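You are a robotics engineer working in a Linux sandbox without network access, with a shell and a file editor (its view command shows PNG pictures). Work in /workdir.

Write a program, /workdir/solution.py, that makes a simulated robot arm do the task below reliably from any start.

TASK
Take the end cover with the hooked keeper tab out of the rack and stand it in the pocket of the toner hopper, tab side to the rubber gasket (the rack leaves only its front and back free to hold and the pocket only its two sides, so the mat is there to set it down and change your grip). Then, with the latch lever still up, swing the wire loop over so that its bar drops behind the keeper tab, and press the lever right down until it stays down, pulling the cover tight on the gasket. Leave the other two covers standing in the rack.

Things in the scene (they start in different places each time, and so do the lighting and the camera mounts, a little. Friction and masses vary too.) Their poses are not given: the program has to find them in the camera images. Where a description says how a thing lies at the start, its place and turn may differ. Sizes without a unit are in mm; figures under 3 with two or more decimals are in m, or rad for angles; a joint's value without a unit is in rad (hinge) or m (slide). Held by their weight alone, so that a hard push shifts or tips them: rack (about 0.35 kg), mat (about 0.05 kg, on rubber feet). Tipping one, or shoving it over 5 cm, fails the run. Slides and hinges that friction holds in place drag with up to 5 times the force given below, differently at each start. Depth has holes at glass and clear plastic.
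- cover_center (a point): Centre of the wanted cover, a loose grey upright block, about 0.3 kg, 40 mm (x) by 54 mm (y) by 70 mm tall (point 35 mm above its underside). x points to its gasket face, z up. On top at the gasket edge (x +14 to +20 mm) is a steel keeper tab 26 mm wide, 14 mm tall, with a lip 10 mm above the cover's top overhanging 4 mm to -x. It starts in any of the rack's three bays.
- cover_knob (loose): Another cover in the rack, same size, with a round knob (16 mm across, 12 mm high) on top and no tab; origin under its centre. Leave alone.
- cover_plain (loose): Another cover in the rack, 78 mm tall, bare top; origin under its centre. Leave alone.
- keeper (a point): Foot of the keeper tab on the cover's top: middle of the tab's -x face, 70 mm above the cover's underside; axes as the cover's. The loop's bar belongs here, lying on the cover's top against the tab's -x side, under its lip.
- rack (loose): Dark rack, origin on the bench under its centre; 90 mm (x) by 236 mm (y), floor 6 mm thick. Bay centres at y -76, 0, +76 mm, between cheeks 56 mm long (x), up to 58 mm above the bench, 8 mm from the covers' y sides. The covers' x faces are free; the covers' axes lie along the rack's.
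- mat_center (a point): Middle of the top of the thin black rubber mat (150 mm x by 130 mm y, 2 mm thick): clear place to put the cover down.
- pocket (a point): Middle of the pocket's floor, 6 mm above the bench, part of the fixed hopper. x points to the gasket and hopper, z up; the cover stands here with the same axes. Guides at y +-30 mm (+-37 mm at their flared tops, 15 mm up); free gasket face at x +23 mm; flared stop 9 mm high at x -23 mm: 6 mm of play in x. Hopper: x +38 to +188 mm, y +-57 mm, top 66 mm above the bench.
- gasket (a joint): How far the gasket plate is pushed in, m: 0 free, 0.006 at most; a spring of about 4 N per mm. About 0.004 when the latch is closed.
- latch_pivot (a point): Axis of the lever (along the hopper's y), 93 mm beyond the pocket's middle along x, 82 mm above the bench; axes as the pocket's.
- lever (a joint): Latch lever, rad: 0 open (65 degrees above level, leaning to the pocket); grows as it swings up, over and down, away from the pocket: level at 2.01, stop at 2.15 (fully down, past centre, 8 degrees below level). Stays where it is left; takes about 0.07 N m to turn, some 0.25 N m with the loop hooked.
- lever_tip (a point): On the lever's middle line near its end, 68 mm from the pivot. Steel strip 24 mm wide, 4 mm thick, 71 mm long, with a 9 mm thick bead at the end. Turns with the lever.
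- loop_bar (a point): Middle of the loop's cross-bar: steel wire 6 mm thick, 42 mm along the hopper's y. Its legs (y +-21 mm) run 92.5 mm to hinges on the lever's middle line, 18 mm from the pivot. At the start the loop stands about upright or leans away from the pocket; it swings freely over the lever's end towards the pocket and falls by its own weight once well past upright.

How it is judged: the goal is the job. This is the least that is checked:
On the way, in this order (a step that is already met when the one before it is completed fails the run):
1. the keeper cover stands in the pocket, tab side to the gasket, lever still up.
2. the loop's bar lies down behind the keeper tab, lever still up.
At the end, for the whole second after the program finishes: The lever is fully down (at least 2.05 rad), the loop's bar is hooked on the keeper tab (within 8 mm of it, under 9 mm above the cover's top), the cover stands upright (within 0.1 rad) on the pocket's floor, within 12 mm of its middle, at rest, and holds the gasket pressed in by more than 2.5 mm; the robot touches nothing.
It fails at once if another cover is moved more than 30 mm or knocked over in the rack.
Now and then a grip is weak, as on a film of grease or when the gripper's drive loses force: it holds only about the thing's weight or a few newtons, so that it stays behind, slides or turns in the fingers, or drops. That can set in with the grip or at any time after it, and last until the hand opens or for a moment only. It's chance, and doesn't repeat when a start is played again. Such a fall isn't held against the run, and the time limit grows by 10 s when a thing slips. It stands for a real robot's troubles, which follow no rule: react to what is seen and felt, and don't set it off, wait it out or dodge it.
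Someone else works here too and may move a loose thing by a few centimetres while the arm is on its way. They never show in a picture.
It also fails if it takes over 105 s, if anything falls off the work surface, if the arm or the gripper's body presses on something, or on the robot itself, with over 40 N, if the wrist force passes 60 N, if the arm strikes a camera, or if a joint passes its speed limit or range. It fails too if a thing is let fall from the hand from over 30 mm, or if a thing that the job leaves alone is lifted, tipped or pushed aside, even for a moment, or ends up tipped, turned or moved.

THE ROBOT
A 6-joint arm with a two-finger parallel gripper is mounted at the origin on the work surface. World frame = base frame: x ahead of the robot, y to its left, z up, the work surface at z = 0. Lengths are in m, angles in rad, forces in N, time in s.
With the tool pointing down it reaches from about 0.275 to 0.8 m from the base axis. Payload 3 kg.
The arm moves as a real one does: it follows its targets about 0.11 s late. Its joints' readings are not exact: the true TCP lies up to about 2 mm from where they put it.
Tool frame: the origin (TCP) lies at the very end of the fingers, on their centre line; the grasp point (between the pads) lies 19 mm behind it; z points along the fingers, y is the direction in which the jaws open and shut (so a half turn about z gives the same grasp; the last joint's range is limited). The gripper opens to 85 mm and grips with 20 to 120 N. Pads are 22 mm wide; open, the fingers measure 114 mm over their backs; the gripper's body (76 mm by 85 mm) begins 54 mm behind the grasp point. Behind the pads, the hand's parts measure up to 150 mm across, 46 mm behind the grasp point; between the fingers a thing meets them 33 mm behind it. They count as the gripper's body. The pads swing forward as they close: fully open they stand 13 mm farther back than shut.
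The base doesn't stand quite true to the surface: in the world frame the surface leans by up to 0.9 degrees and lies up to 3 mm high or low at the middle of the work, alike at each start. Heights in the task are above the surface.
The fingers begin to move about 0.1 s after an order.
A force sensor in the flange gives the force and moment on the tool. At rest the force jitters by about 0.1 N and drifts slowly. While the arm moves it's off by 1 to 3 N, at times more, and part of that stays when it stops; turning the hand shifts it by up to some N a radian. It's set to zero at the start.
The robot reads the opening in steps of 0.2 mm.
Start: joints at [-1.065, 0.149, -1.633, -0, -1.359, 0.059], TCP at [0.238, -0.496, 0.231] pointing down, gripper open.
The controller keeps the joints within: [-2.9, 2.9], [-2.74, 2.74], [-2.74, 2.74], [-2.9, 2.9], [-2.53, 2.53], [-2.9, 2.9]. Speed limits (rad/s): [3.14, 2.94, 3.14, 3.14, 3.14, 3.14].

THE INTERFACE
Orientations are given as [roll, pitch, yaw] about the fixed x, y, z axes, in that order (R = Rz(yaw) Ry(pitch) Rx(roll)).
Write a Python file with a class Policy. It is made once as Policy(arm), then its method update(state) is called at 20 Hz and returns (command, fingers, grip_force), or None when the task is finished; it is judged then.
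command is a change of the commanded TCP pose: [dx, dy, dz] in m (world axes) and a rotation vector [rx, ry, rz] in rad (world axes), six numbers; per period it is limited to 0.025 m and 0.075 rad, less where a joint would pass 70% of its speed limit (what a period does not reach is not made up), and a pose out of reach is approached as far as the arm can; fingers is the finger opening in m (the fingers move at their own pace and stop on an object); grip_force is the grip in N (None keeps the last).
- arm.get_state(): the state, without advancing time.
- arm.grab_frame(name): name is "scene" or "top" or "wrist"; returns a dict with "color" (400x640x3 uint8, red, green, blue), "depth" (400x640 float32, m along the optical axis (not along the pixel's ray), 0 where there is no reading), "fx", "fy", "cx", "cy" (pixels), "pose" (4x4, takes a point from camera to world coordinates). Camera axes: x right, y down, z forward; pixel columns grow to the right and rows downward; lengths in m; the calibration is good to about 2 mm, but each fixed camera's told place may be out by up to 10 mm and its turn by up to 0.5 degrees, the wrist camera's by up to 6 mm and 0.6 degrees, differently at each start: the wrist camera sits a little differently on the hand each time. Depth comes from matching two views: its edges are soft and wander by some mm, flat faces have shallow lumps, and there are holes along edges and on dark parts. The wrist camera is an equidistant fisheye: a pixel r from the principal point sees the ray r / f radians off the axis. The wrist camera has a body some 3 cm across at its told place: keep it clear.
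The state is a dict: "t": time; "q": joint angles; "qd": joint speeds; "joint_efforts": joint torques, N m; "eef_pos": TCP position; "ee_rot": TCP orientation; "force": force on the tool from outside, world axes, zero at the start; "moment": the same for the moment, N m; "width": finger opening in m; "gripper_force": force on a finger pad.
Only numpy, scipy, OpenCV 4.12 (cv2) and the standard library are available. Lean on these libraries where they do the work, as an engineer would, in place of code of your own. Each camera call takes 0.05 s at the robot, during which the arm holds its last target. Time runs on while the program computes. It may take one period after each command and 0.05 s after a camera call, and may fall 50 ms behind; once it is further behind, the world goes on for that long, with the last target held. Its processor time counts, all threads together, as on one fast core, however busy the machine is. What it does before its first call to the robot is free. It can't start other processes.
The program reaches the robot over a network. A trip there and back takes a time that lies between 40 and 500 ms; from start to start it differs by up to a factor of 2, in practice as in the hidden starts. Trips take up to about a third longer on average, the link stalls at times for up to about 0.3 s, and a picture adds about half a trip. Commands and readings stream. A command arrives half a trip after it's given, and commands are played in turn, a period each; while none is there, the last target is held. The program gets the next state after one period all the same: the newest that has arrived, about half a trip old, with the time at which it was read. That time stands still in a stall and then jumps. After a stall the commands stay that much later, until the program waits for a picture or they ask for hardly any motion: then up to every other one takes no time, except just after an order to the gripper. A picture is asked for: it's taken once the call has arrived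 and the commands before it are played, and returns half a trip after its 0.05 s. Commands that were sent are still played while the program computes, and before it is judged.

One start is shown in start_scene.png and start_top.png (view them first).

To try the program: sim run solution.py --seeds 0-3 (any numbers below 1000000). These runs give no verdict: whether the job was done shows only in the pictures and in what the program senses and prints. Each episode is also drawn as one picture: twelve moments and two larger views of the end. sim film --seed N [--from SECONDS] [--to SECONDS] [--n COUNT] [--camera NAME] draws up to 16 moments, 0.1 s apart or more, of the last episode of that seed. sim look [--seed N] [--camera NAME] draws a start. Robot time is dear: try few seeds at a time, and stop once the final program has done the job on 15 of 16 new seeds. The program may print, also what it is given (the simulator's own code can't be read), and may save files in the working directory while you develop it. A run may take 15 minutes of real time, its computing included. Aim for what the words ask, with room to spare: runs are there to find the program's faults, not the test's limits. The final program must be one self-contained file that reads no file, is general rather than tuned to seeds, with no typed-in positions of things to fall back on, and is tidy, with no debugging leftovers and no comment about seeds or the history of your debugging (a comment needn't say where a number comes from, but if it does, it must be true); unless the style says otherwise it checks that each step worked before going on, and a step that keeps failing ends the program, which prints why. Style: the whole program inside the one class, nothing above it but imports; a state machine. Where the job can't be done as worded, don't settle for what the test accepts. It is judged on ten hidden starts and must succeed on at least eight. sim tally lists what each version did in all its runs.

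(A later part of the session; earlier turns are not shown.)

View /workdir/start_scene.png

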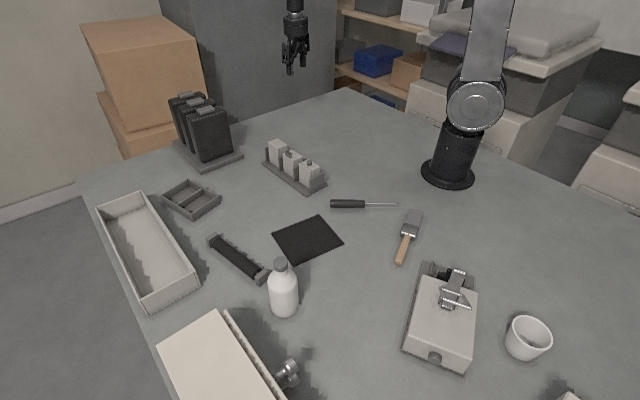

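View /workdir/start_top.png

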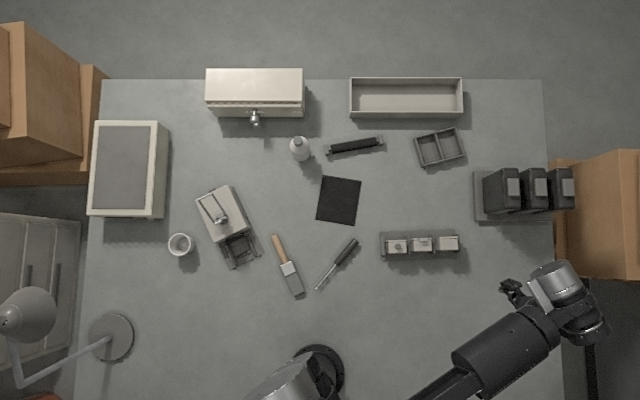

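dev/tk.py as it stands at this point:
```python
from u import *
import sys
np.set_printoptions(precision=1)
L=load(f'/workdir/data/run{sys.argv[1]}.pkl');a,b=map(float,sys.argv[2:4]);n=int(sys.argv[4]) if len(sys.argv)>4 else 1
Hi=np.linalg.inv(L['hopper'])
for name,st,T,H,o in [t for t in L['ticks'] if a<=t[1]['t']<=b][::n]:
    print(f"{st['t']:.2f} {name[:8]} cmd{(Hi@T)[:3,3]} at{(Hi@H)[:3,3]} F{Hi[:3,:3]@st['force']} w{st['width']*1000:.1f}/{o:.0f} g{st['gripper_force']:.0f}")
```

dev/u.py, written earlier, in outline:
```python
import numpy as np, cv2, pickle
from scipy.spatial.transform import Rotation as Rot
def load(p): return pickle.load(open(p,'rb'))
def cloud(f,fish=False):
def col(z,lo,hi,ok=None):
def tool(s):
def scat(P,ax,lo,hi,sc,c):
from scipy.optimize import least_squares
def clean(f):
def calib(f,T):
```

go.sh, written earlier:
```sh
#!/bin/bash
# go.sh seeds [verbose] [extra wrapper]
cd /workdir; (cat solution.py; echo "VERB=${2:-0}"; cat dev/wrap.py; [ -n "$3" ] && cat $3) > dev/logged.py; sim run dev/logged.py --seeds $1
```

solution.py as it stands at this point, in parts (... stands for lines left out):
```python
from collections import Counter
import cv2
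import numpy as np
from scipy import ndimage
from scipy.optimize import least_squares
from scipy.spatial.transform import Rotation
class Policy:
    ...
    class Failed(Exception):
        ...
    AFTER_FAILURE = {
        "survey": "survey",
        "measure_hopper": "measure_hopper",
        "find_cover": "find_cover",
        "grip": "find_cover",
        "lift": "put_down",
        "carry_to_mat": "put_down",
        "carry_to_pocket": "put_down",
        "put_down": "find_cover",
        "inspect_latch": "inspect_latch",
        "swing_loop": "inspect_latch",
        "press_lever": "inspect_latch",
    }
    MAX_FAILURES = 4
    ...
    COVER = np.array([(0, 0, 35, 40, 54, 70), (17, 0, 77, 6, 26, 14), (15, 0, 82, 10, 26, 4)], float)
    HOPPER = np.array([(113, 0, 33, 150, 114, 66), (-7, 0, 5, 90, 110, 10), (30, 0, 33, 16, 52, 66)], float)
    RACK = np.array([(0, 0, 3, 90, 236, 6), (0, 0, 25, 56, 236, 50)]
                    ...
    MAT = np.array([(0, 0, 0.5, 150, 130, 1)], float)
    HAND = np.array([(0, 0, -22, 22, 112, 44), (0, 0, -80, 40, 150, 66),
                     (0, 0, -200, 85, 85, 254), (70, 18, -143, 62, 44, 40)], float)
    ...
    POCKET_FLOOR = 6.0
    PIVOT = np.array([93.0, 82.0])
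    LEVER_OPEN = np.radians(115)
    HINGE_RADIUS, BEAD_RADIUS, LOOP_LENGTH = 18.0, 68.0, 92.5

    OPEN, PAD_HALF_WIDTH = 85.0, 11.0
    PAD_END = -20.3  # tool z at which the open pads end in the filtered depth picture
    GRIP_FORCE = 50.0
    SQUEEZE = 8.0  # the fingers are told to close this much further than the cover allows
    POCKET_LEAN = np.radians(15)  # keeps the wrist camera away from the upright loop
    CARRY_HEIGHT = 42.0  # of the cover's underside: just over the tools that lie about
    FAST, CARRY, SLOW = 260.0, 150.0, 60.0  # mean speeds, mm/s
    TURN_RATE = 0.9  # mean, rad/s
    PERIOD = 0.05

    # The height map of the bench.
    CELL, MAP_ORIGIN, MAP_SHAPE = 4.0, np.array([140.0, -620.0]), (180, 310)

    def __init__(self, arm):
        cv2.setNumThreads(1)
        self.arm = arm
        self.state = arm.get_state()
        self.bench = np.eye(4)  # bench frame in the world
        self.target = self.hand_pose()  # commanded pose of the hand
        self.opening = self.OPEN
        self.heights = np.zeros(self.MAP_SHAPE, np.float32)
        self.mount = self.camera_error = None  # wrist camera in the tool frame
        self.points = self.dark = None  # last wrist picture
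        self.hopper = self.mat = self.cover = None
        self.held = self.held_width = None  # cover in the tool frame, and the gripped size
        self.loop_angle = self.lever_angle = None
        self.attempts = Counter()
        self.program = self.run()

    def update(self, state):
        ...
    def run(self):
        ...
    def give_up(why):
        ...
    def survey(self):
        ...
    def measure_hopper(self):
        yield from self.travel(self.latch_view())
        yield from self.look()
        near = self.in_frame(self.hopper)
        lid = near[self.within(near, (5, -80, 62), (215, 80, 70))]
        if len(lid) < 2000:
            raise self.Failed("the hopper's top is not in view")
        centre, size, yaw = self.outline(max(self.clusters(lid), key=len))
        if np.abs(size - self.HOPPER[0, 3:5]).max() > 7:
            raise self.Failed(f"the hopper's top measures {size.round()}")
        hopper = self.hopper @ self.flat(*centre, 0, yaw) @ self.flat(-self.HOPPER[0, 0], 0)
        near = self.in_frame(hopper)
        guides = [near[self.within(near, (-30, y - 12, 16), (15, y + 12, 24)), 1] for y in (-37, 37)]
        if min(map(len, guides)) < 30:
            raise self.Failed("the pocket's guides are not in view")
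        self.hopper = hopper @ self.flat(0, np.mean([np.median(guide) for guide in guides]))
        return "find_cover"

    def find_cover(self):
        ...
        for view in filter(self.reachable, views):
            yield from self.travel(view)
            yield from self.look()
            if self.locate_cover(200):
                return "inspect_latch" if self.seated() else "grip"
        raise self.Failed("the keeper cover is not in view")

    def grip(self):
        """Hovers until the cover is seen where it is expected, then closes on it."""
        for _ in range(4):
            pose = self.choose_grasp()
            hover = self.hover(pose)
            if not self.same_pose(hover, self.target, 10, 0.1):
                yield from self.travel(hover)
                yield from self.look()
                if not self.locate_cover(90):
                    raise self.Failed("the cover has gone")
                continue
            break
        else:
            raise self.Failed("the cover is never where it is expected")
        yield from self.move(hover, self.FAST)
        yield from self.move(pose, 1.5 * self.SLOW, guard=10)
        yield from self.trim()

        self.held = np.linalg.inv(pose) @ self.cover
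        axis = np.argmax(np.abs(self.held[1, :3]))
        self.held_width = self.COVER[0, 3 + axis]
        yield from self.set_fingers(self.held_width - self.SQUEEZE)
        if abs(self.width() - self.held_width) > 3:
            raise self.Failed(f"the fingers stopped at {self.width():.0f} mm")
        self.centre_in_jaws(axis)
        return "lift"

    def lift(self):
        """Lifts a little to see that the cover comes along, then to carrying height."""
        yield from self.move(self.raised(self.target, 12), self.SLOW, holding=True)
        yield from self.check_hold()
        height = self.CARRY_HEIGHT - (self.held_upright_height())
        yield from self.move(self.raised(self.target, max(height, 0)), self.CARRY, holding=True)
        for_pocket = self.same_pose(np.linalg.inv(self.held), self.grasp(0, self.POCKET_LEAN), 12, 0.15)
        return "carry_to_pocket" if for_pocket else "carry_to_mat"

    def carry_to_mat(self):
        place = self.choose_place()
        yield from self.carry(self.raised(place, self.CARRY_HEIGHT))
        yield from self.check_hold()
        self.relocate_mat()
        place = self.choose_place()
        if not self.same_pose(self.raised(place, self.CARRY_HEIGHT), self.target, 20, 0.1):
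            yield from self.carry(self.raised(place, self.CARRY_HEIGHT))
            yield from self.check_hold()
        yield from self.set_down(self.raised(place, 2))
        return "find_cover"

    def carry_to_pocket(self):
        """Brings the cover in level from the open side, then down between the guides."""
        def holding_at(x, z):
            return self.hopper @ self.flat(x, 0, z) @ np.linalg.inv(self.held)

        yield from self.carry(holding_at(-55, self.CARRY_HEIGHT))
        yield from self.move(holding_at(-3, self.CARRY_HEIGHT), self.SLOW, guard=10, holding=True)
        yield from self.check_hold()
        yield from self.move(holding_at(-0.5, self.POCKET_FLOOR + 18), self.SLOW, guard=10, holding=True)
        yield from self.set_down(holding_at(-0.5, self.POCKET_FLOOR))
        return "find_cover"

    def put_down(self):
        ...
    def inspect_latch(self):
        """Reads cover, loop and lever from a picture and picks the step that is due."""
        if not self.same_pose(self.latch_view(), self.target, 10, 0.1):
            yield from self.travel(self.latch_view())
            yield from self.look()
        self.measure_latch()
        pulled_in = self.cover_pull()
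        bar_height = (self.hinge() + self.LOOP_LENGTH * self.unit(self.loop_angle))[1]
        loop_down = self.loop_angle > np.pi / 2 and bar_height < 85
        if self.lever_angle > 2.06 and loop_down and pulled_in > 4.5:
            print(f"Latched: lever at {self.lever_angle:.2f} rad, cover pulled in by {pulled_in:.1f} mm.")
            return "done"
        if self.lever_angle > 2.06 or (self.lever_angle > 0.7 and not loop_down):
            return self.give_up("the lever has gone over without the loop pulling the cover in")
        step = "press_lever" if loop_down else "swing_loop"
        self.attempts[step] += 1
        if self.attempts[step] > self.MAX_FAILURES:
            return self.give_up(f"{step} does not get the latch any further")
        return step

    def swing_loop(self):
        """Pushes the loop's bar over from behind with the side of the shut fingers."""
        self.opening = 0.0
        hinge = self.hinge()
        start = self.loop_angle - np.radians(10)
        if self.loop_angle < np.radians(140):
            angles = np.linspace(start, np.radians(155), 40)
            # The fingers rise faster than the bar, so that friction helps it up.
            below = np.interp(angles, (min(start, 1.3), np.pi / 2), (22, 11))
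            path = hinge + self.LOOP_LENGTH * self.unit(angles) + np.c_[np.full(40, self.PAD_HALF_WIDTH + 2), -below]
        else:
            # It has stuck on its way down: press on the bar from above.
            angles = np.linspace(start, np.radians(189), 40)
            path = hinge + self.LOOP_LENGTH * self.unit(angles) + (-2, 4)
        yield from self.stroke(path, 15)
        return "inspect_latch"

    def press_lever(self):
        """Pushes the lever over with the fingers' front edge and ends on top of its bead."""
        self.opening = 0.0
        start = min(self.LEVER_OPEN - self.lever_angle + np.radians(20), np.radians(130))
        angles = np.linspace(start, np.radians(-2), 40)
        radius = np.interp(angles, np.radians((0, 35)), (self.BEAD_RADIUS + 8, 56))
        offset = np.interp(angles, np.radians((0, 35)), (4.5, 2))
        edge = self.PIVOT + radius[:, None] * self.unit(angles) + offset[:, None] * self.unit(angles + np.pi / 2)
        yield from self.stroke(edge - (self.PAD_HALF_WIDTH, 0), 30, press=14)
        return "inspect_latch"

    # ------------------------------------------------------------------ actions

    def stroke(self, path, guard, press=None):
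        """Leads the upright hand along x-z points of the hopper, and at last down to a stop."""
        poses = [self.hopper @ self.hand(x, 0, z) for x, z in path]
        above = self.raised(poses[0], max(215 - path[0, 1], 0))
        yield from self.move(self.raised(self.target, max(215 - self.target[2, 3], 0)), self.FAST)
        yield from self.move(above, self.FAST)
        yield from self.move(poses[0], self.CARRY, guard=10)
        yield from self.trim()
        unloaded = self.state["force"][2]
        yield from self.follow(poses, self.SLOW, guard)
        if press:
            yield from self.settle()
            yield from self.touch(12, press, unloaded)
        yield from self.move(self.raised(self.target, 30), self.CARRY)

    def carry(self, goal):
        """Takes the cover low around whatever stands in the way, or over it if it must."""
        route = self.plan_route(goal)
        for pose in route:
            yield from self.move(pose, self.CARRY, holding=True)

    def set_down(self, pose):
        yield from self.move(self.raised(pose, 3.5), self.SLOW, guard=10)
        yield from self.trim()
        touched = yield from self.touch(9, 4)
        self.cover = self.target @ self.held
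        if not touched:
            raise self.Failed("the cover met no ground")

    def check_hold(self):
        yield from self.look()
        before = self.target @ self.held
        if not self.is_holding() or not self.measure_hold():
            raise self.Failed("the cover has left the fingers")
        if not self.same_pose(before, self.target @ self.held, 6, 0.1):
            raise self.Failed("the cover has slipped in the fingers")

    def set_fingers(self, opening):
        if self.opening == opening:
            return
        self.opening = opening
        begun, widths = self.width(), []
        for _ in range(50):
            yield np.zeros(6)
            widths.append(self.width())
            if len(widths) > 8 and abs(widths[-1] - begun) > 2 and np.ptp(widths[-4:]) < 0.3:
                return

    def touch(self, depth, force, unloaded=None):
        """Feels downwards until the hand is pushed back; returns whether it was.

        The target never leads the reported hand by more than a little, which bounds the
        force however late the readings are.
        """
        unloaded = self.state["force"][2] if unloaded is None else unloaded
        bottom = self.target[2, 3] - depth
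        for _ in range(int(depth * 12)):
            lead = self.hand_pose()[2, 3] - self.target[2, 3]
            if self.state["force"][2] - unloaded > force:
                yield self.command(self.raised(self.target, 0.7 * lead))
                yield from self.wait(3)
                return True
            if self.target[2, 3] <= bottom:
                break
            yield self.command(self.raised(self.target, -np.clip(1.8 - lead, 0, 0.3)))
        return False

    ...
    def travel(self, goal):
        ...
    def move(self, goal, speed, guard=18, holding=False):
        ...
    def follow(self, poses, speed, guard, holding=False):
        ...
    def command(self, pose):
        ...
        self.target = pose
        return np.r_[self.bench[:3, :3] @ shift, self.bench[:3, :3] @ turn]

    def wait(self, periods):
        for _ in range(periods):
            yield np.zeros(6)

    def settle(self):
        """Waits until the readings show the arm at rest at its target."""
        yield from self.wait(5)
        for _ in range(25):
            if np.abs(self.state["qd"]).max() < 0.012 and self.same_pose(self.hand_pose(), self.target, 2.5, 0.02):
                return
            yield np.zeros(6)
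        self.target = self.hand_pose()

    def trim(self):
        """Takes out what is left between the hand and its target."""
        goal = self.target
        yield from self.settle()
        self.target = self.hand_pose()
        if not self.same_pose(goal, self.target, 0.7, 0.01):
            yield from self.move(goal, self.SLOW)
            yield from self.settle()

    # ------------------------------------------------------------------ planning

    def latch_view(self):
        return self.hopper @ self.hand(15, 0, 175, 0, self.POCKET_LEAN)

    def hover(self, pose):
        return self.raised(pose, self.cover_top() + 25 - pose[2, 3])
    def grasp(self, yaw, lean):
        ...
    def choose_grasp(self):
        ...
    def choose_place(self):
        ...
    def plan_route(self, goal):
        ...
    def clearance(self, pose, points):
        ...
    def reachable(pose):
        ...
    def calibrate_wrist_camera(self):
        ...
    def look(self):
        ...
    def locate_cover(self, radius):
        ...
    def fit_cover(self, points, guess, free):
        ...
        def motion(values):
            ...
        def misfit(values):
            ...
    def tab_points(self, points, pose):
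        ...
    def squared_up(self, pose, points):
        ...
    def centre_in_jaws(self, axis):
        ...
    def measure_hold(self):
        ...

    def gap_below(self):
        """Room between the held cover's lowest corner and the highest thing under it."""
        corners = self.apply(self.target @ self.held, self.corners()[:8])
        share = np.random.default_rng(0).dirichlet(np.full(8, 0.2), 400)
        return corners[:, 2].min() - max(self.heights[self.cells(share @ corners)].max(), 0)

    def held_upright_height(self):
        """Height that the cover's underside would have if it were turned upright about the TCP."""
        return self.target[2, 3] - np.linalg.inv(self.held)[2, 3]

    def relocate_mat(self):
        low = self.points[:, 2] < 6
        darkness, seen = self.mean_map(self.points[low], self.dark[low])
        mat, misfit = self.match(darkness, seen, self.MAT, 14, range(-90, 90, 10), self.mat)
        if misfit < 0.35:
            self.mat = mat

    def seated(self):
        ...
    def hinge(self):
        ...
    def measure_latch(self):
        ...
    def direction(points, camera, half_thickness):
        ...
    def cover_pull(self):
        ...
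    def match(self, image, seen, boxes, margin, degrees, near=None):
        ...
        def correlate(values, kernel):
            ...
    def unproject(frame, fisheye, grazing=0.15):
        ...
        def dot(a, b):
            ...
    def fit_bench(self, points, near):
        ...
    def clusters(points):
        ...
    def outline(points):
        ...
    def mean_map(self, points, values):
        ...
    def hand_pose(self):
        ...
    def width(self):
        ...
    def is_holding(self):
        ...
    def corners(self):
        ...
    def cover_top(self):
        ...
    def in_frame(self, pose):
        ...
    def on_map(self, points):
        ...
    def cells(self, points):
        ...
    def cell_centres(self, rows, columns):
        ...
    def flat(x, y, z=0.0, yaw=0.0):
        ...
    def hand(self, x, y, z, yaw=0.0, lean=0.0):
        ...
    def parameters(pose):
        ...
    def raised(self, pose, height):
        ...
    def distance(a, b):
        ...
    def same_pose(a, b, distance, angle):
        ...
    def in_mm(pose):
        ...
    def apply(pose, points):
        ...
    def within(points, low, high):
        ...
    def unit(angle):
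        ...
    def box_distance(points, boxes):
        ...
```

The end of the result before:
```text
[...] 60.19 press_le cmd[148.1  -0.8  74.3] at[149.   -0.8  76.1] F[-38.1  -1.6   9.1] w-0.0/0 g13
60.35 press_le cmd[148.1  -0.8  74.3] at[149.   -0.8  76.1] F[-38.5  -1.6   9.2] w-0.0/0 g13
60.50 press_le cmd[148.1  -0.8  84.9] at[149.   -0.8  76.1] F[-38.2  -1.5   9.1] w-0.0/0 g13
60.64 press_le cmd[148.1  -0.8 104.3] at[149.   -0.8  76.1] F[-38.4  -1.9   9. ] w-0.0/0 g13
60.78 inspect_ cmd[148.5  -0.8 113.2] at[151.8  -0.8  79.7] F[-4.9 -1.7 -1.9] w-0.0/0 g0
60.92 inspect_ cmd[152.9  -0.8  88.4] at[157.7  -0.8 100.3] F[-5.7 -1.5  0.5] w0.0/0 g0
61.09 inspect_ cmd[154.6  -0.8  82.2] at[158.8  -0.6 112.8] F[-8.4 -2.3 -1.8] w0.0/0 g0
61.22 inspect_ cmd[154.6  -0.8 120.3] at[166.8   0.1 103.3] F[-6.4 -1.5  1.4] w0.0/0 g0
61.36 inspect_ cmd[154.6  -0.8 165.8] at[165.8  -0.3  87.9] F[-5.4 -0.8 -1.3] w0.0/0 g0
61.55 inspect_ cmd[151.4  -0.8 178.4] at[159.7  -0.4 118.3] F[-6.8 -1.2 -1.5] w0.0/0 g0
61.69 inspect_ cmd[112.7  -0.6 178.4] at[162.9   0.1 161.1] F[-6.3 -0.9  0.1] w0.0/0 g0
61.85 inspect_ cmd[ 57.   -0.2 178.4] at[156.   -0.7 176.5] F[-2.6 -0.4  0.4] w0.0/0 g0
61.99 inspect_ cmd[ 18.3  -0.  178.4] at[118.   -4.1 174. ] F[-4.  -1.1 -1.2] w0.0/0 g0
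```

```bash
cd /workdir/dev; python3 tk.py 0 39.5 47 3; python3 tk.py 0 10.3 15.5 2; python3 - <<'E'
from u import *
L=load('/workdir/data/run0.pkl');last=None
for n,st,T,H,o in L['ticks']:
    from scipy.spatial.transform import Rotation
    d=H[2,3]-st['eef_pos'][2]*1000+0.0169*st['eef_pos'][1]*1000+.001*st['eef_pos'][0]*1000
    if last is None or abs(d-last)>.3:print(round(st['t'],1),n,round(d,1))
    last=d
E
```

```text
39.78 swing_lo cmd[ 15.    0.  185.5] at[ 14.9  -0.7 175.2] F[-6.3 -1.1 -1.2] w85.0/0 g0
39.92 swing_lo cmd[ 15.    0.  212.1] at[ 14.8  -0.7 175.4] F[-5.9 -0.9 -1.5] w85.0/0 g0
40.07 swing_lo cmd[ 25.7   0.  215. ] at[ 14.   -0.8 186.5] F[-7.  -1.  -3.6] w71.6/0 g0
40.23 swing_lo cmd[ 70.3  -0.  215. ] at[ 15.9  -0.5 212.7] F[-7.3 -2.  -0.3] w48.5/0 g0
40.38 swing_lo cmd[127.3   0.  215. ] at[ 30.8  -0.  223.8] F[-8.2 -1.2 -0.4] w25.1/0 g0
40.52 swing_lo cmd[172.   0. 215.] at[ 73.1   0.3 227.3] F[-6.  -1.8  0.1] w3.0/0 g0
40.67 swing_lo cmd[182.7  -0.  213.4] at[132.5   0.1 226.9] F[-6.4 -3.4 -1.3] w0.0/0 g0
40.81 swing_lo cmd[182.7  -0.  194.1] at[170.9  -0.4 223.9] F[-4.9 -1.6  0.1] w0.0/0 g0
40.97 swing_lo cmd[182.7  -0.  163.5] at[183.8  -0.9 216.5] F[-7.  -1.6 -1.2] w0.0/0 g0
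41.12 swing_lo cmd[182.7  -0.  135.1] at[184.4  -1.  201.8] F[-6.6 -1.   1.5] w0.0/0 g0
41.27 swing_lo cmd[182.7  -0.  122.6] at[183.4  -1.7 167.4] F[-5.7 -1.3 -0.4] w0.0/0 g0
41.42 swing_lo cmd[182.7  -0.  122.6] at[183.3  -2.2 141. ] F[-5.6 -1.3 -1. ] w0.0/0 g0
41.58 swing_lo cmd[182.7  -0.  122.6] at[182.7  -2.5 125.6] F[-6.8 -1.3 -0.6] w0.0/0 g0
41.72 swing_lo cmd[182.7  -0.  122.6] at[183.1  -2.5 124.3] F[-6.3 -1.  -0.4] w0.0/0 g0
41.86 swing_lo cmd[182.7  -0.  122.6] at[183.2  -2.2 124. ] F[-6.8 -1.6 -0.1] w0.0/0 g0
42.00 swing_lo cmd[182.7  -0.  122.6] at[183.1  -2.  123.5] F[-6.1 -1.7  0.2] w0.0/0 g0
42.17 swing_lo cmd[182.7  -0.  122.6] at[182.6  -2.  122.5] F[-5.8 -2.5 -0.5] w0.0/0 g0
42.31 swing_lo cmd[182.7  -0.  122.6] at[182.2   0.  121.2] F[-6.5 -2.1 -0.1] w0.0/0 g0
42.48 swing_lo cmd[182.1   0.  123.5] at[182.    1.1 120.9] F[-6.2 -2.1  0.2] w0.0/0 g0
42.60 swing_lo cmd[180.6   0.  126.4] at[182.    1.2 120.9] F[-6.5 -2.2  0.1] w0.0/0 g0
42.77 swing_lo cmd[178.1  -0.  130.8] at[182.    1.3 120.9] F[-6.  -2.1  0. ] w0.0/0 g0
42.93 swing_lo cmd[174.4   0.  136.6] at[180.    1.2 120.8] F[-6.6 -1.8 -0.5] w0.0/0 g0
43.07 swing_lo cmd[169.4   0.  143.3] at[177.1   1.6 126.8] F[-6.6 -1.7  0. ] w0.0/0 g0
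43.23 swing_lo cmd[163.    0.  150.5] at[173.5   1.7 135.4] F[-6.4 -1.4  0.2] w0.0/0 g0
43.35 swing_lo cmd[155.1   0.  157.8] at[169.1   1.7 141.4] F[-6.2 -0.1 -1. ] w0.0/0 g0
43.53 swing_lo cmd[145.7   0.  164.9] at[161.1   1.7 150.4] F[-6.7 -1.7 -0.7] w0.0/0 g0
43.67 swing_lo cmd[134.9  -0.  171.1] at[153.4   1.7 157.4] F[-5.6 -1.4 -0.1] w0.0/0 g0
43.83 swing_lo cmd[123.    0.  176.2] at[143.9   1.7 164.4] F[-5.8 -1.6 -0.7] w0.0/0 g0
43.88 swing_lo cmd[110.2  -0.  179.7] at[140.4   1.7 166.6] F[-5.4 -2.2 -0.7] w0.0/0 g0
44.12 swing_lo cmd[ 96.9   0.  180.9] at[122.1   1.6 175.1] F[-5.9 -1.5  0.1] w0.0/0 g0
44.27 swing_lo cmd[ 83.7   0.  179.2] at[111.1   1.5 177.6] F[-6.  -1.6 -0.7] w0.0/0 g0
44.42 swing_lo cmd[ 71.1   0.  175.7] at[ 97.9   1.6 179.6] F[-6.2 -0.5 -0.5] w0.0/0 g0
44.56 swing_lo cmd[ 59.5   0.  170.7] at[ 86.1   1.6 178.9] F[-6.7 -1.8  0.3] w0.0/0 g0
44.71 swing_lo cmd[ 49.2  -0.  164.6] at[ 73.2   1.6 176. ] F[-6.2 -1.8 -0.6] w0.0/0 g0
44.88 swing_lo cmd[ 40.5   0.  157.7] at[ 60.5   1.6 170.8] F[-5.4 -1.6 -0.3] w0.0/0 g0
45.02 swing_lo cmd[ 33.4  -0.  150.6] at[ 50.7   1.6 165. ] F[-6.  -1.7  0.9] w0.0/0 g0
45.17 swing_lo cmd[ 27.8  -0.  143.8] at[ 41.3   1.6 157.8] F[-6.4 -1.7  0.2] w0.0/0 g0
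45.33 swing_lo cmd[ 23.6   0.  137.8] at[ 33.6   1.6 150.4] F[-6.5 -1.6 -0.5] w0.0/0 g0
45.47 swing_lo cmd[ 20.7   0.  132.8] at[ 28.4   1.6 144.3] F[-6.8 -1.9 -0.4] w0.0/0 g0
45.56 swing_lo cmd[ 18.9   0.  129.4] at[ 25.5   1.5 140.3] F[-7.  -1.9  0.5] w0.0/0 g0
45.77 swing_lo cmd[ 18.1   0.  127.7] at[ 20.7   1.5 132.7] F[-6.6 -1.4  0.4] w0.0/0 g0
45.92 swing_lo cmd[ 18.   -0.  138.2] at[ 19.    1.5 129.4] F[-6.3 -1.  -0.3] w0.0/0 g0
46.05 swing_lo cmd[ 18.   -0.  157.6] at[ 17.9   1.5 127.3] F[-6.3 -1.7 -0.3] w0.0/0 g0
46.21 inspect_ cmd[ 16.5   0.  166.3] at[ 16.4   1.4 131.8] F[-6.  -1.8 -2. ] w0.0/0 g0
46.38 inspect_ cmd[ 15.   0. 175.] at[ 16.5   1.  154.2] F[-5.6 -1.9 -1.2] w0.0/0 g0
46.52 inspect_ cmd[ 15.   0. 175.] at[ 19.4   0.9 166.3] F[-4.7 -1.4 -2.2] w0.0/0 g0
46.68 inspect_ cmd[ 15.   0. 175.] at[ 14.5   1.2 177.6] F[-7.6 -1.7 -1.9] w0.0/0 g0
46.81 inspect_ cmd[ 15.   0. 175.] at[ 15.9   1.7 179.5] F[-5.7 -1.1 -0.5] w0.0/0 g0
46.98 inspect_ cmd[ 15.   0. 175.] at[ 16.2   1.7 178.6] F[-6.1 -0.7 -1.6] w0.0/0 g0
10.33 grip cmd[ -38.7 -367.3   93.1] at[ -39.9 -366.   113.5] F[ 1.4 -1.1  0.1] w85.0/85 g0
10.43 grip cmd[ -38.7 -367.3   80.4] at[ -39.  -366.6  111.5] F[ 1.4 -0.4  0.5] w85.0/85 g0
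10.54 grip cmd[ -38.7 -367.3   67.8] at[ -36.4 -368.2  104.8] F[ 1.7 -1.1  1.1] w85.0/85 g0
10.63 grip cmd[ -38.7 -367.3   56.7] at[ -36.9 -368.1   94.1] F[ 1.9 -2.   0.3] w85.0/85 g0
10.73 grip cmd[ -38.7 -367.3   48.9] at[ -37.9 -367.5   80.3] F[ 1.  -0.9 -0.5] w85.0/85 g0
10.84 grip cmd[ -38.7 -367.3   45.9] at[ -38.5 -367.4   66.3] F[ 1.1 -0.5 -0.1] w85.0/85 g0
10.95 grip cmd[ -38.7 -367.3   45.9] at[ -38.8 -367.5   54.9] F[ 2.  -1.  -0.7] w85.0/85 g0
11.04 grip cmd[ -38.7 -367.3   45.9] at[ -39.  -367.6   48.6] F[ 1.1 -1.  -0.2] w85.0/85 g0
11.15 grip cmd[ -38.7 -367.3   45.9] at[ -39.  -367.6   46.2] F[ 0.5 -0.8 -0.8] w85.0/85 g0
11.24 grip cmd[ -38.9 -367.7   46.2] at[ -38.9 -367.7   46.2] F[ 0.6 -0.9 -0.7] w85.0/32 g0
11.33 grip cmd[ -38.9 -367.7   46.2] at[ -38.8 -367.7   46.2] F[ 0.2 -0.9 -0.6] w85.0/32 g0
11.43 grip cmd[ -38.9 -367.7   46.2] at[ -38.8 -367.7   46.2] F[ 0.5 -0.4 -0.6] w84.4/32 g0
11.53 grip cmd[ -38.9 -367.7   46.2] at[ -38.8 -367.7   46.2] F[ 0.1 -0.8 -0.2] w71.6/32 g0
11.63 grip cmd[ -38.9 -367.7   46.2] at[ -38.8 -367.7   46.2] F[ 0.1 -0.8 -0.4] w57.3/32 g0
11.73 grip cmd[ -38.9 -367.7   46.2] at[ -38.8 -367.7   46.2] F[ 0.5 -0.7 -0.7] w42.2/32 g0
11.82 grip cmd[ -38.9 -367.7   46.2] at[ -38.5 -367.9   46.4] F[ 0.9 -0.3 16.6] w39.2/32 g55
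11.94 lift cmd[ -38.9 -367.7   47.5] at[ -38.5 -367.9   46.4] F[ 0.9  0.1 15.6] w39.2/32 g55
12.03 lift cmd[ -38.9 -367.7   54. ] at[ -38.5 -367.9   46.4] F[ 0.9 -0.4 15.5] w39.2/32 g55
12.12 lift cmd[ -38.9 -367.7   58.2] at[ -38.5 -367.9   46.4] F[ 0.9 -0.4 15.6] w39.2/32 g55
12.24 lift cmd[ -38.9 -367.7   58.2] at[ -38.6 -367.9   46.4] F[ 0.8 -0.6  7. ] w39.2/32 g54
12.35 lift cmd[ -38.9 -367.7   58.2] at[ -40.1 -366.9   48.9] F[ 1.3 -0.1 -2.5] w39.2/32 g52
12.41 lift cmd[ -38.9 -367.7   58.2] at[ -41.1 -366.3   51.2] F[ 0.4 -0.1 -3.8] w39.2/32 g52
12.53 lift cmd[ -38.9 -367.7   58.2] at[ -40.9 -366.4   54.4] F[ 2.  -0.1 -2.9] w39.2/32 g52
12.63 lift cmd[ -38.9 -367.7   58.2] at[ -40.9 -366.3   55.3] F[ 1.3 -0.2 -2.9] w39.2/32 g52
12.74 lift cmd[ -38.9 -367.7   58.2] at[ -40.1 -366.8   56.5] F[ 1.5 -0.3 -2.7] w39.2/32 g52
12.84 lift cmd[ -38.9 -367.7   60.7] at[ -38.8 -367.4   58.2] F[ 1.7 -0.5 -2.7] w39.2/32 g52
13.34 lift cmd[ -38.9 -367.7   73.6] at[ -38.7 -367.5   58.5] F[ 1.1 -0.8 -2.8] w39.2/32 g52
13.45 lift cmd[ -38.9 -367.7   82. ] at[ -38.8 -367.4   59.2] F[ 0.7 -0.1 -3.3] w39.2/32 g52
13.53 carry_to cmd[ -44.6 -367.1   82. ] at[ -39.3 -367.    63.7] F[ 0.9  0.3 -4. ] w39.2/32 g52
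13.64 carry_to cmd[ -59.1 -365.8   82. ] at[ -38.5 -367.1   77.5] F[ 0.5 -1.2 -3. ] w39.2/32 g52
13.74 carry_to cmd[ -78.6 -363.9   82. ] at[ -37.3 -367.6   84.9] F[ 3.  -1.6 -1.7] w39.2/32 g52
13.84 carry_to cmd[ -99. -362.   82.] at[ -44.  -364.9   86.4] F[ 2.5 -0.9 -1.8] w39.2/32 g52
13.93 carry_to cmd[-116.4 -360.4   82. ] at[ -57.6 -362.3   84.5] F[ 1.2 -1.3 -3. ] w39.2/32 g52
14.03 carry_to cmd[-127.  -359.4   82. ] at[ -78.3 -360.3   83.9] F[ 1.2  0.3 -2.4] w39.2/32 g52
14.14 carry_to cmd[-128.  -357.6   82. ] at[ -99.6 -358.5   84.4] F[ 1.4  0.3 -3.3] w39.2/32 g52
14.22 carry_to cmd[-124.6 -346.    82. ] at[-113.2 -357.4   84.8] F[ 0.6  0.5 -2.4] w39.2/32 g52
14.32 carry_to cmd[-119.2 -327.9   82. ] at[-122.5 -356.9   85.1] F[ 0.2 -0.6 -2.2] w39.2/32 g52
14.44 carry_to cmd[-113.5 -308.5   82. ] at[-125.8 -355.1   84.2] F[ 1.2 -2.2 -3.3] w39.2/32 g52
14.53 carry_to cmd[-108.9 -293.    82. ] at[-124.4 -345.7   82.9] F[ 0.7 -2.  -2.5] w39.2/32 g52
14.61 carry_to cmd[-107.  -286.6   82. ] at[-121.  -332.5   82.4] F[ 1.4 -1.6 -2.4] w39.2/32 g52
14.74 carry_to cmd[-103.7 -283.3   82. ] at[-113.5 -307.8   82.6] F[ 1.3 -0.8 -3. ] w39.2/32 g52
14.82 carry_to cmd[ -94.8 -274.3   82. ] at[-109.8 -295.9   82.8] F[ 0.9  0.4 -2.6] w39.2/32 g52
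14.93 carry_to cmd[ -82.  -261.4   82. ] at[-106.7 -288.    82.9] F[ 1.2 -0.4 -3.2] w39.2/32 g52
15.04 carry_to cmd[ -67.1 -246.5   82. ] at[-103.1 -281.2   82.7] F[-1.2 -1.3 -2.7] w39.2/32 g52
15.15 carry_to cmd[ -51.8 -231.    82. ] at[ -92.9 -270.8   83.2] F[-0.7 -0.7 -3.1] w39.2/32 g52
15.25 carry_to cmd[ -37.7 -216.9   82. ] at[ -78.3 -258.6   83.5] F[ 0.9 -0.7 -3. ] w39.2/32 g52
15.34 carry_to cmd[ -26.7 -205.8   82. ] at[ -63.7 -245.3   83.4] F[ 0.4 -1.  -4.3] w39.2/32 g52
15.43 carry_to cmd[ -20.3 -199.4   82. ] at[ -49.9 -231.3   83.3] F[ 0.8 -1.  -3.3] w39.2/32 g52
0.0 survey -8.1
0.0 measure_hopper -6.9
4.5 find_cover -0.3
4.9 find_cover -0.7
7.3 grip -1.9
7.7 grip -1.4
12.8 lift -0.7
13.3 lift -1.3
15.9 carry_to_mat -1.0
16.6 carry_to_mat -1.4
30.7 lift -0.7
31.2 lift -1.4
39.4 swing_loop 0.5
39.8 swing_loop -0.7
47.2 press_lever -1.4
47.5 press_lever -0.7
```

```bash
cd /workdir; python3 - <<'E'
s=open('solution.py').read()
def rep(a,b):
    global s
    assert s.count(a)==1,(s.count(a),a)
    s=s.replace(a,b)
def between(a,b,new):
    global s
    i=s.index(a);j=s.index(b,i);s=s[:i]+new+s[j:]
between("    def grip(self):","    def carry_to_mat",'''    def grip(self):
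        """Hovers until the cover is seen right under the hand, then closes on it."""
        for _ in range(4):
            pose = self.choose_grasp()
            if self.same_pose(self.hover(pose), self.target, 10, 0.1):
                break
            yield from self.travel(self.hover(pose))
            yield from self.look()
            if not self.locate_cover(90):
                raise self.Failed("the cover has gone")
        else:
            raise self.Failed("the cover is never where it is expected")
        yield from self.move(self.hover(pose), self.FAST)
        yield from self.move(pose, 1.5 * self.SLOW, guard=10)
        yield from self.settle()

        self.held = np.linalg.inv(self.hand_pose()) @ self.cover
        axis = np.argmax(np.abs(self.held[1, :3]))
        self.held_width = self.COVER[0, 3 + axis]
        self.centre_in_jaws(axis)
        yield from self.set_fingers(self.held_width - self.SQUEEZE)
        if not self.is_holding():
            raise self.Failed(f"the fingers stopped at {self.width():.0f} mm")
        return "lift"

    def lift(self):
        """Lifts a little to see that the cover comes along, then to carrying height."""
        yield from self.move(self.raised(self.target, 12), self.SLOW, guard=np.inf, holding=True)
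        yield from self.check_hold()
        in_cover = np.linalg.inv(self.held)
        height = self.CARRY_HEIGHT + in_cover[2, 3] - self.target[2, 3]
        yield from self.move(self.raised(self.target, max(height, 0)), self.SLOW, holding=True)
        for_pocket = self.same_pose(in_cover, self.grasp(0, self.POCKET_LEAN), 12, 0.15)
        return "carry_to_pocket" if for_pocket else "carry_to_mat"

''')
between("    def held_upright_height","    def relocate_mat","")
between("    def swing_loop(self):","    def carry(self",'''    def swing_loop(self):
        """Pushes the loop's bar over from behind with the side of the shut fingers."""
        stuck_halfway = self.loop_angle > np.radians(140)
        angles = np.linspace(self.loop_angle - np.radians(5), np.radians(189 if stuck_halfway else 155), 40)
        path = self.hinge() + self.LOOP_LENGTH * self.unit(angles)
        if stuck_halfway:
            path += (-2, 4)  # on top of the bar
        else:
            # The fingers rise faster than the bar, so that friction helps it up.
            path[:, 0] += self.PAD_HALF_WIDTH + 2
            path[:, 1] -= np.interp(angles, (min(angles[0], 1.3), np.pi / 2), (22, 11))
            path = np.r_[[path[0] + (8, -2)], path]
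        yield from self.stroke(path, guard=15)
        yield from self.withdraw()
        return "inspect_latch"

    def press_lever(self):
        """Pushes the lever over with the fingers' front edge, then presses its bead to the stop.

        The edge keeps one radius, short of the bead: sliding outwards it would catch on it.
        """
        direction = self.LEVER_OPEN - self.lever_angle
        if direction > np.radians(12):
            angles = np.linspace(min(direction + np.radians(15), self.LEVER_OPEN), np.radians(4), 40)
            path = self.PIVOT + 54 * self.unit(angles) + 2 * self.unit(angles + np.pi / 2) - (self.PAD_HALF_WIDTH, 0)
            yield from self.stroke(np.r_[[path[0] + 18 * self.unit(angles[0] + np.pi / 2) + (0, 8)], path], guard=28)
            yield from self.move(self.raised(self.target, 18), self.SLOW, guard=np.inf)
        else:
            yield from self.stroke(np.array([self.PIVOT + (self.BEAD_RADIUS, 26)]), guard=10)
        x, z = self.PIVOT + (self.BEAD_RADIUS - 2, 0)
        yield from self.move(self.hopper @ self.hand(x, 0, z + 24), self.SLOW, guard=np.inf)
        yield from self.settle()
        unloaded = self.state["force"][2]
        yield from self.move(self.hopper @ self.hand(x, 0, z - 1), self.SLOW / 2, guard=22)
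        yield from self.settle()
        yield from self.touch(9, 13, unloaded)
        yield from self.withdraw()
        return "inspect_latch"

    # ------------------------------------------------------------------ actions

    def stroke(self, path, guard):
        """Comes down from above the latch and leads the shut fingers along x-z points of the hopper."""
        self.opening = 0.0
        poses = [self.hopper @ self.hand(x, 0, z) for x, z in path]
        for pose in (self.target, poses[0]):
            yield from self.move(self.raised(pose, self.OVER_LATCH - pose[2, 3]), self.FAST)
        yield from self.move(poses[0], self.CARRY, guard=10)
        yield from self.settle()
        yield from self.follow(poses, self.SLOW, guard)

    def withdraw(self):
        yield from self.move(self.raised(self.target, 50), self.CARRY, guard=np.inf)
        yield from self.settle()

''')
rep("    FAST, CARRY, SLOW","    OVER_LATCH = 218.0  # the upright loop reaches to 195\n    FAST, CARRY, SLOW")
rep('''            yield from self.travel(self.latch_view())
            yield from self.look()
        self.measure_latch()''','''            self.opening = self.OPEN
            yield from self.travel(self.latch_view())
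            yield from self.look()
        self.measure_latch()''')
rep('''        yield from self.move(self.raised(pose, 3.5), self.SLOW, guard=10)
        yield from self.trim()
        touched = yield from self.touch(9, 4)''','''        yield from self.move(self.raised(pose, 4.5), self.SLOW, guard=10)
        yield from self.settle()
        touched = yield from self.touch(11, 4)''')
between("    def set_fingers","    def touch",'''    def set_fingers(self, opening):
        """Orders an opening and waits until the fingers have moved and stopped."""
        if self.opening == opening:
            return
        self.opening = opening
        widths = {self.state["t"]: self.width()}  # a stalled link repeats its reading
        for _ in range(45):
            yield np.zeros(6)
            widths[self.state["t"]] = self.width()
            seen = list(widths.values())
            if abs(seen[-1] - opening) < 1.5 or (abs(seen[-1] - seen[0]) > 3 and np.ptp(seen[-4:]) < 0.5):
                return

''')
rep("for _ in range(int(depth * 12)):","for _ in range(int(depth * 7)):")
rep("self.raised(self.target, 0.7 * lead))","self.raised(self.target, lead))")
rep("np.clip(1.8 - lead, 0, 0.3)","np.clip(2.6 - lead, 0, 0.3)")
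between("    def settle(self):","    # ------------------------------------------------------------------ planning",'''    def settle(self):
        """Waits until the readings show the arm at rest at its target; returns whether they did."""
        yield from self.wait(5)
        for _ in range(22):
            if np.abs(self.state["qd"]).max() < 0.012 and self.same_pose(self.hand_pose(), self.target, 3.5, 0.025):
                return True
            yield np.zeros(6)
        return False

''')
rep('''        yield from self.settle()
        frame = self.arm.grab_frame("wrist")
        self.state = self.arm.get_state()
''','''        arrived = yield from self.settle()
        frame = self.arm.grab_frame("wrist")
        self.state = self.arm.get_state()
        if not arrived and not self.same_pose(self.hand_pose(), self.target, 3.5, 0.025):
            self.target = self.hand_pose()  # the controller has cut some command short
''')
rep("holding_at(-0.5, self.POCKET_FLOOR + 18)","holding_at(-1.5, self.POCKET_FLOOR + 18)")
open('solution.py','w').write(s)
E
dev/go.sh 1-4 0
```

```text
seed 1: ran (58.82 s, 2.52 s of it while the program computed)
  peaks (forces smoothed over 0.04 s; joint_speed as a share of its limit): {'wrist_N': 27.01, 'joint_speed': 0.49}
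  printed:
    [0.0] survey; [0.0] measure_hopper; [5.4] find_cover; [8.5] grip; [13.1] lift; [15.0] carry_to_mat;   touch True after 5.5 z 42.4
    [21.8] find_cover; [25.4] grip; [27.7] lift; [29.5] carry_to_pocket;   touch True after 5.1 z 42.9
    [35.4] find_cover; 
      in hopper [0.6 0.4 5.4] [0.  0.  0.2]
    [37.9] inspect_latch;   lever 0.20 loop 39 side room 999
    [37.9] swing_loop; [44.8] inspect_latch;   lever 0.20 loop 193 side room 999
    [46.2] press_lever;   touch True after 7.0 z 75.0
    [55.3] inspect_latch;   lever 2.15 loop 180 side room 999
    Latched: lever at 2.15 rad, cover pulled in by 9.9 mm.
    log 3
seed 2: ran (53.62 s, 2.5 s of it while the program computed)
  peaks (forces smoothed over 0.04 s; joint_speed as a share of its limit): {'wrist_N': 17.05, 'joint_speed': 0.6}
  printed:
    [0.0] survey; [0.0] measure_hopper; [5.2] find_cover; [8.4] grip; [12.9] lift; [14.7] carry_to_mat;   touch True after 5.1 z 42.5
    [20.5] find_cover; [24.1] grip; [26.3] lift;   hold True [-1.9  0.  -0.6] [-0.  -0.2 -0. ] 53.4 53
    [28.2] carry_to_pocket;   touch True after 5.2 z 43.1
    [33.4] find_cover; 
      in hopper [ 1.7 -0.5  5.8] [0.  0.  0.4]
    [35.4] inspect_latch;   lever 0.08 loop 84 side room 163
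    [35.4] swing_loop; [40.3] inspect_latch;   lever 0.08 loop 193 side room 163
    [41.5] press_lever;   touch True after 6.9 z 74.9
    [50.1] inspect_latch;   lever 2.15 loop 180 side room 163
    Latched: lever at 2.15 rad, cover pulled in by 8.6 mm.
    log 1
seed 3: ran (54.81 s, 2.51 s of it while the program computed)
  peaks (forces smoothed over 0.04 s; joint_speed as a share of its limit): {'wrist_N': 20.47, 'joint_speed': 0.52}
  printed:
    [0.0] survey; [0.0] measure_hopper; [4.5] find_cover; [7.0] grip; [12.8] lift; [14.6] carry_to_mat;   touch True after 4.6 z 42.7
    [20.7] find_cover; [24.4] grip; [26.5] lift;   hold True [-1.8 -0.  -1.6] [ 0.  -0.1  0. ] 53.4 53
    [28.1] carry_to_pocket;   touch True after 6.2 z 43.3
    [33.6] find_cover; 
      in hopper [ 2.  -0.9  6.1] [0.  0.  0.2]
    [35.6] inspect_latch;   lever 0.11 loop 46 side room 103
    [35.6] swing_loop; [41.8] inspect_latch;   lever 0.11 loop 193 side room 104
    [43.1] press_lever;   touch True after 5.0 z 76.8
    [51.3] inspect_latch;   lever 2.14 loop 180 side room 104
    Latched: lever at 2.14 rad, cover pulled in by 8.4 mm.
    log 2
seed 4: ran (65.09 s, 3.08 s of it while the program computed)
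  peaks (forces smoothed over 0.04 s; joint_speed as a share of its limit): {'wrist_N': 19.26, 'joint_speed': 0.53}
  printed:
    [0.0] survey; [0.0] measure_hopper; [5.2] find_cover; [8.2] grip; [12.8] lift; [14.6] carry_to_mat;   touch True after 5.0 z 42.5
    [20.6] find_cover; [24.2] grip; [26.4] lift;   hold True [ -0.6   0.  -11. ] [-0. -0.  0.] 53.9 5
    27.2 s, lift: the cover has slipped in the fingers
    [27.2] put_down;   touch False after 13.6 z 37.8
    [31.9] find_cover; [33.5] grip; [36.8] lift;   hold True [-2.   0.  -1.5] [ 0.   0.1 -0. ] 53.4 53
    [38.4] carry_to_pocket;   touch True after 5.7 z 43.5
    [45.0] find_cover; 
      in hopper [ 2.3 -0.1  6. ] [ 0.   0.  -2.1]
    [47.0] inspect_latch;   lever 0.09 loop 78 side room 160
    [47.0] swing_loop; [52.1] inspect_latch;   lever 0.09 loop 192 side room 159
    [53.4] press_lever;   touch True after 5.1 z 76.7
    [61.7] inspect_latch;   lever 2.15 loop 180 side room 159
    Latched: lever at 2.15 rad, cover pulled in by 7.3 mm.
    log 4
seed 1 drawn, picture: /workdir/pics/film_16_1.png
seed 2 drawn, picture: /workdir/pics/film_16_2.png
seed 3 drawn, picture: /workdir/pics/film_16_3.png
seed 4 drawn, picture: /workdir/pics/film_16_4.png
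4 run
```

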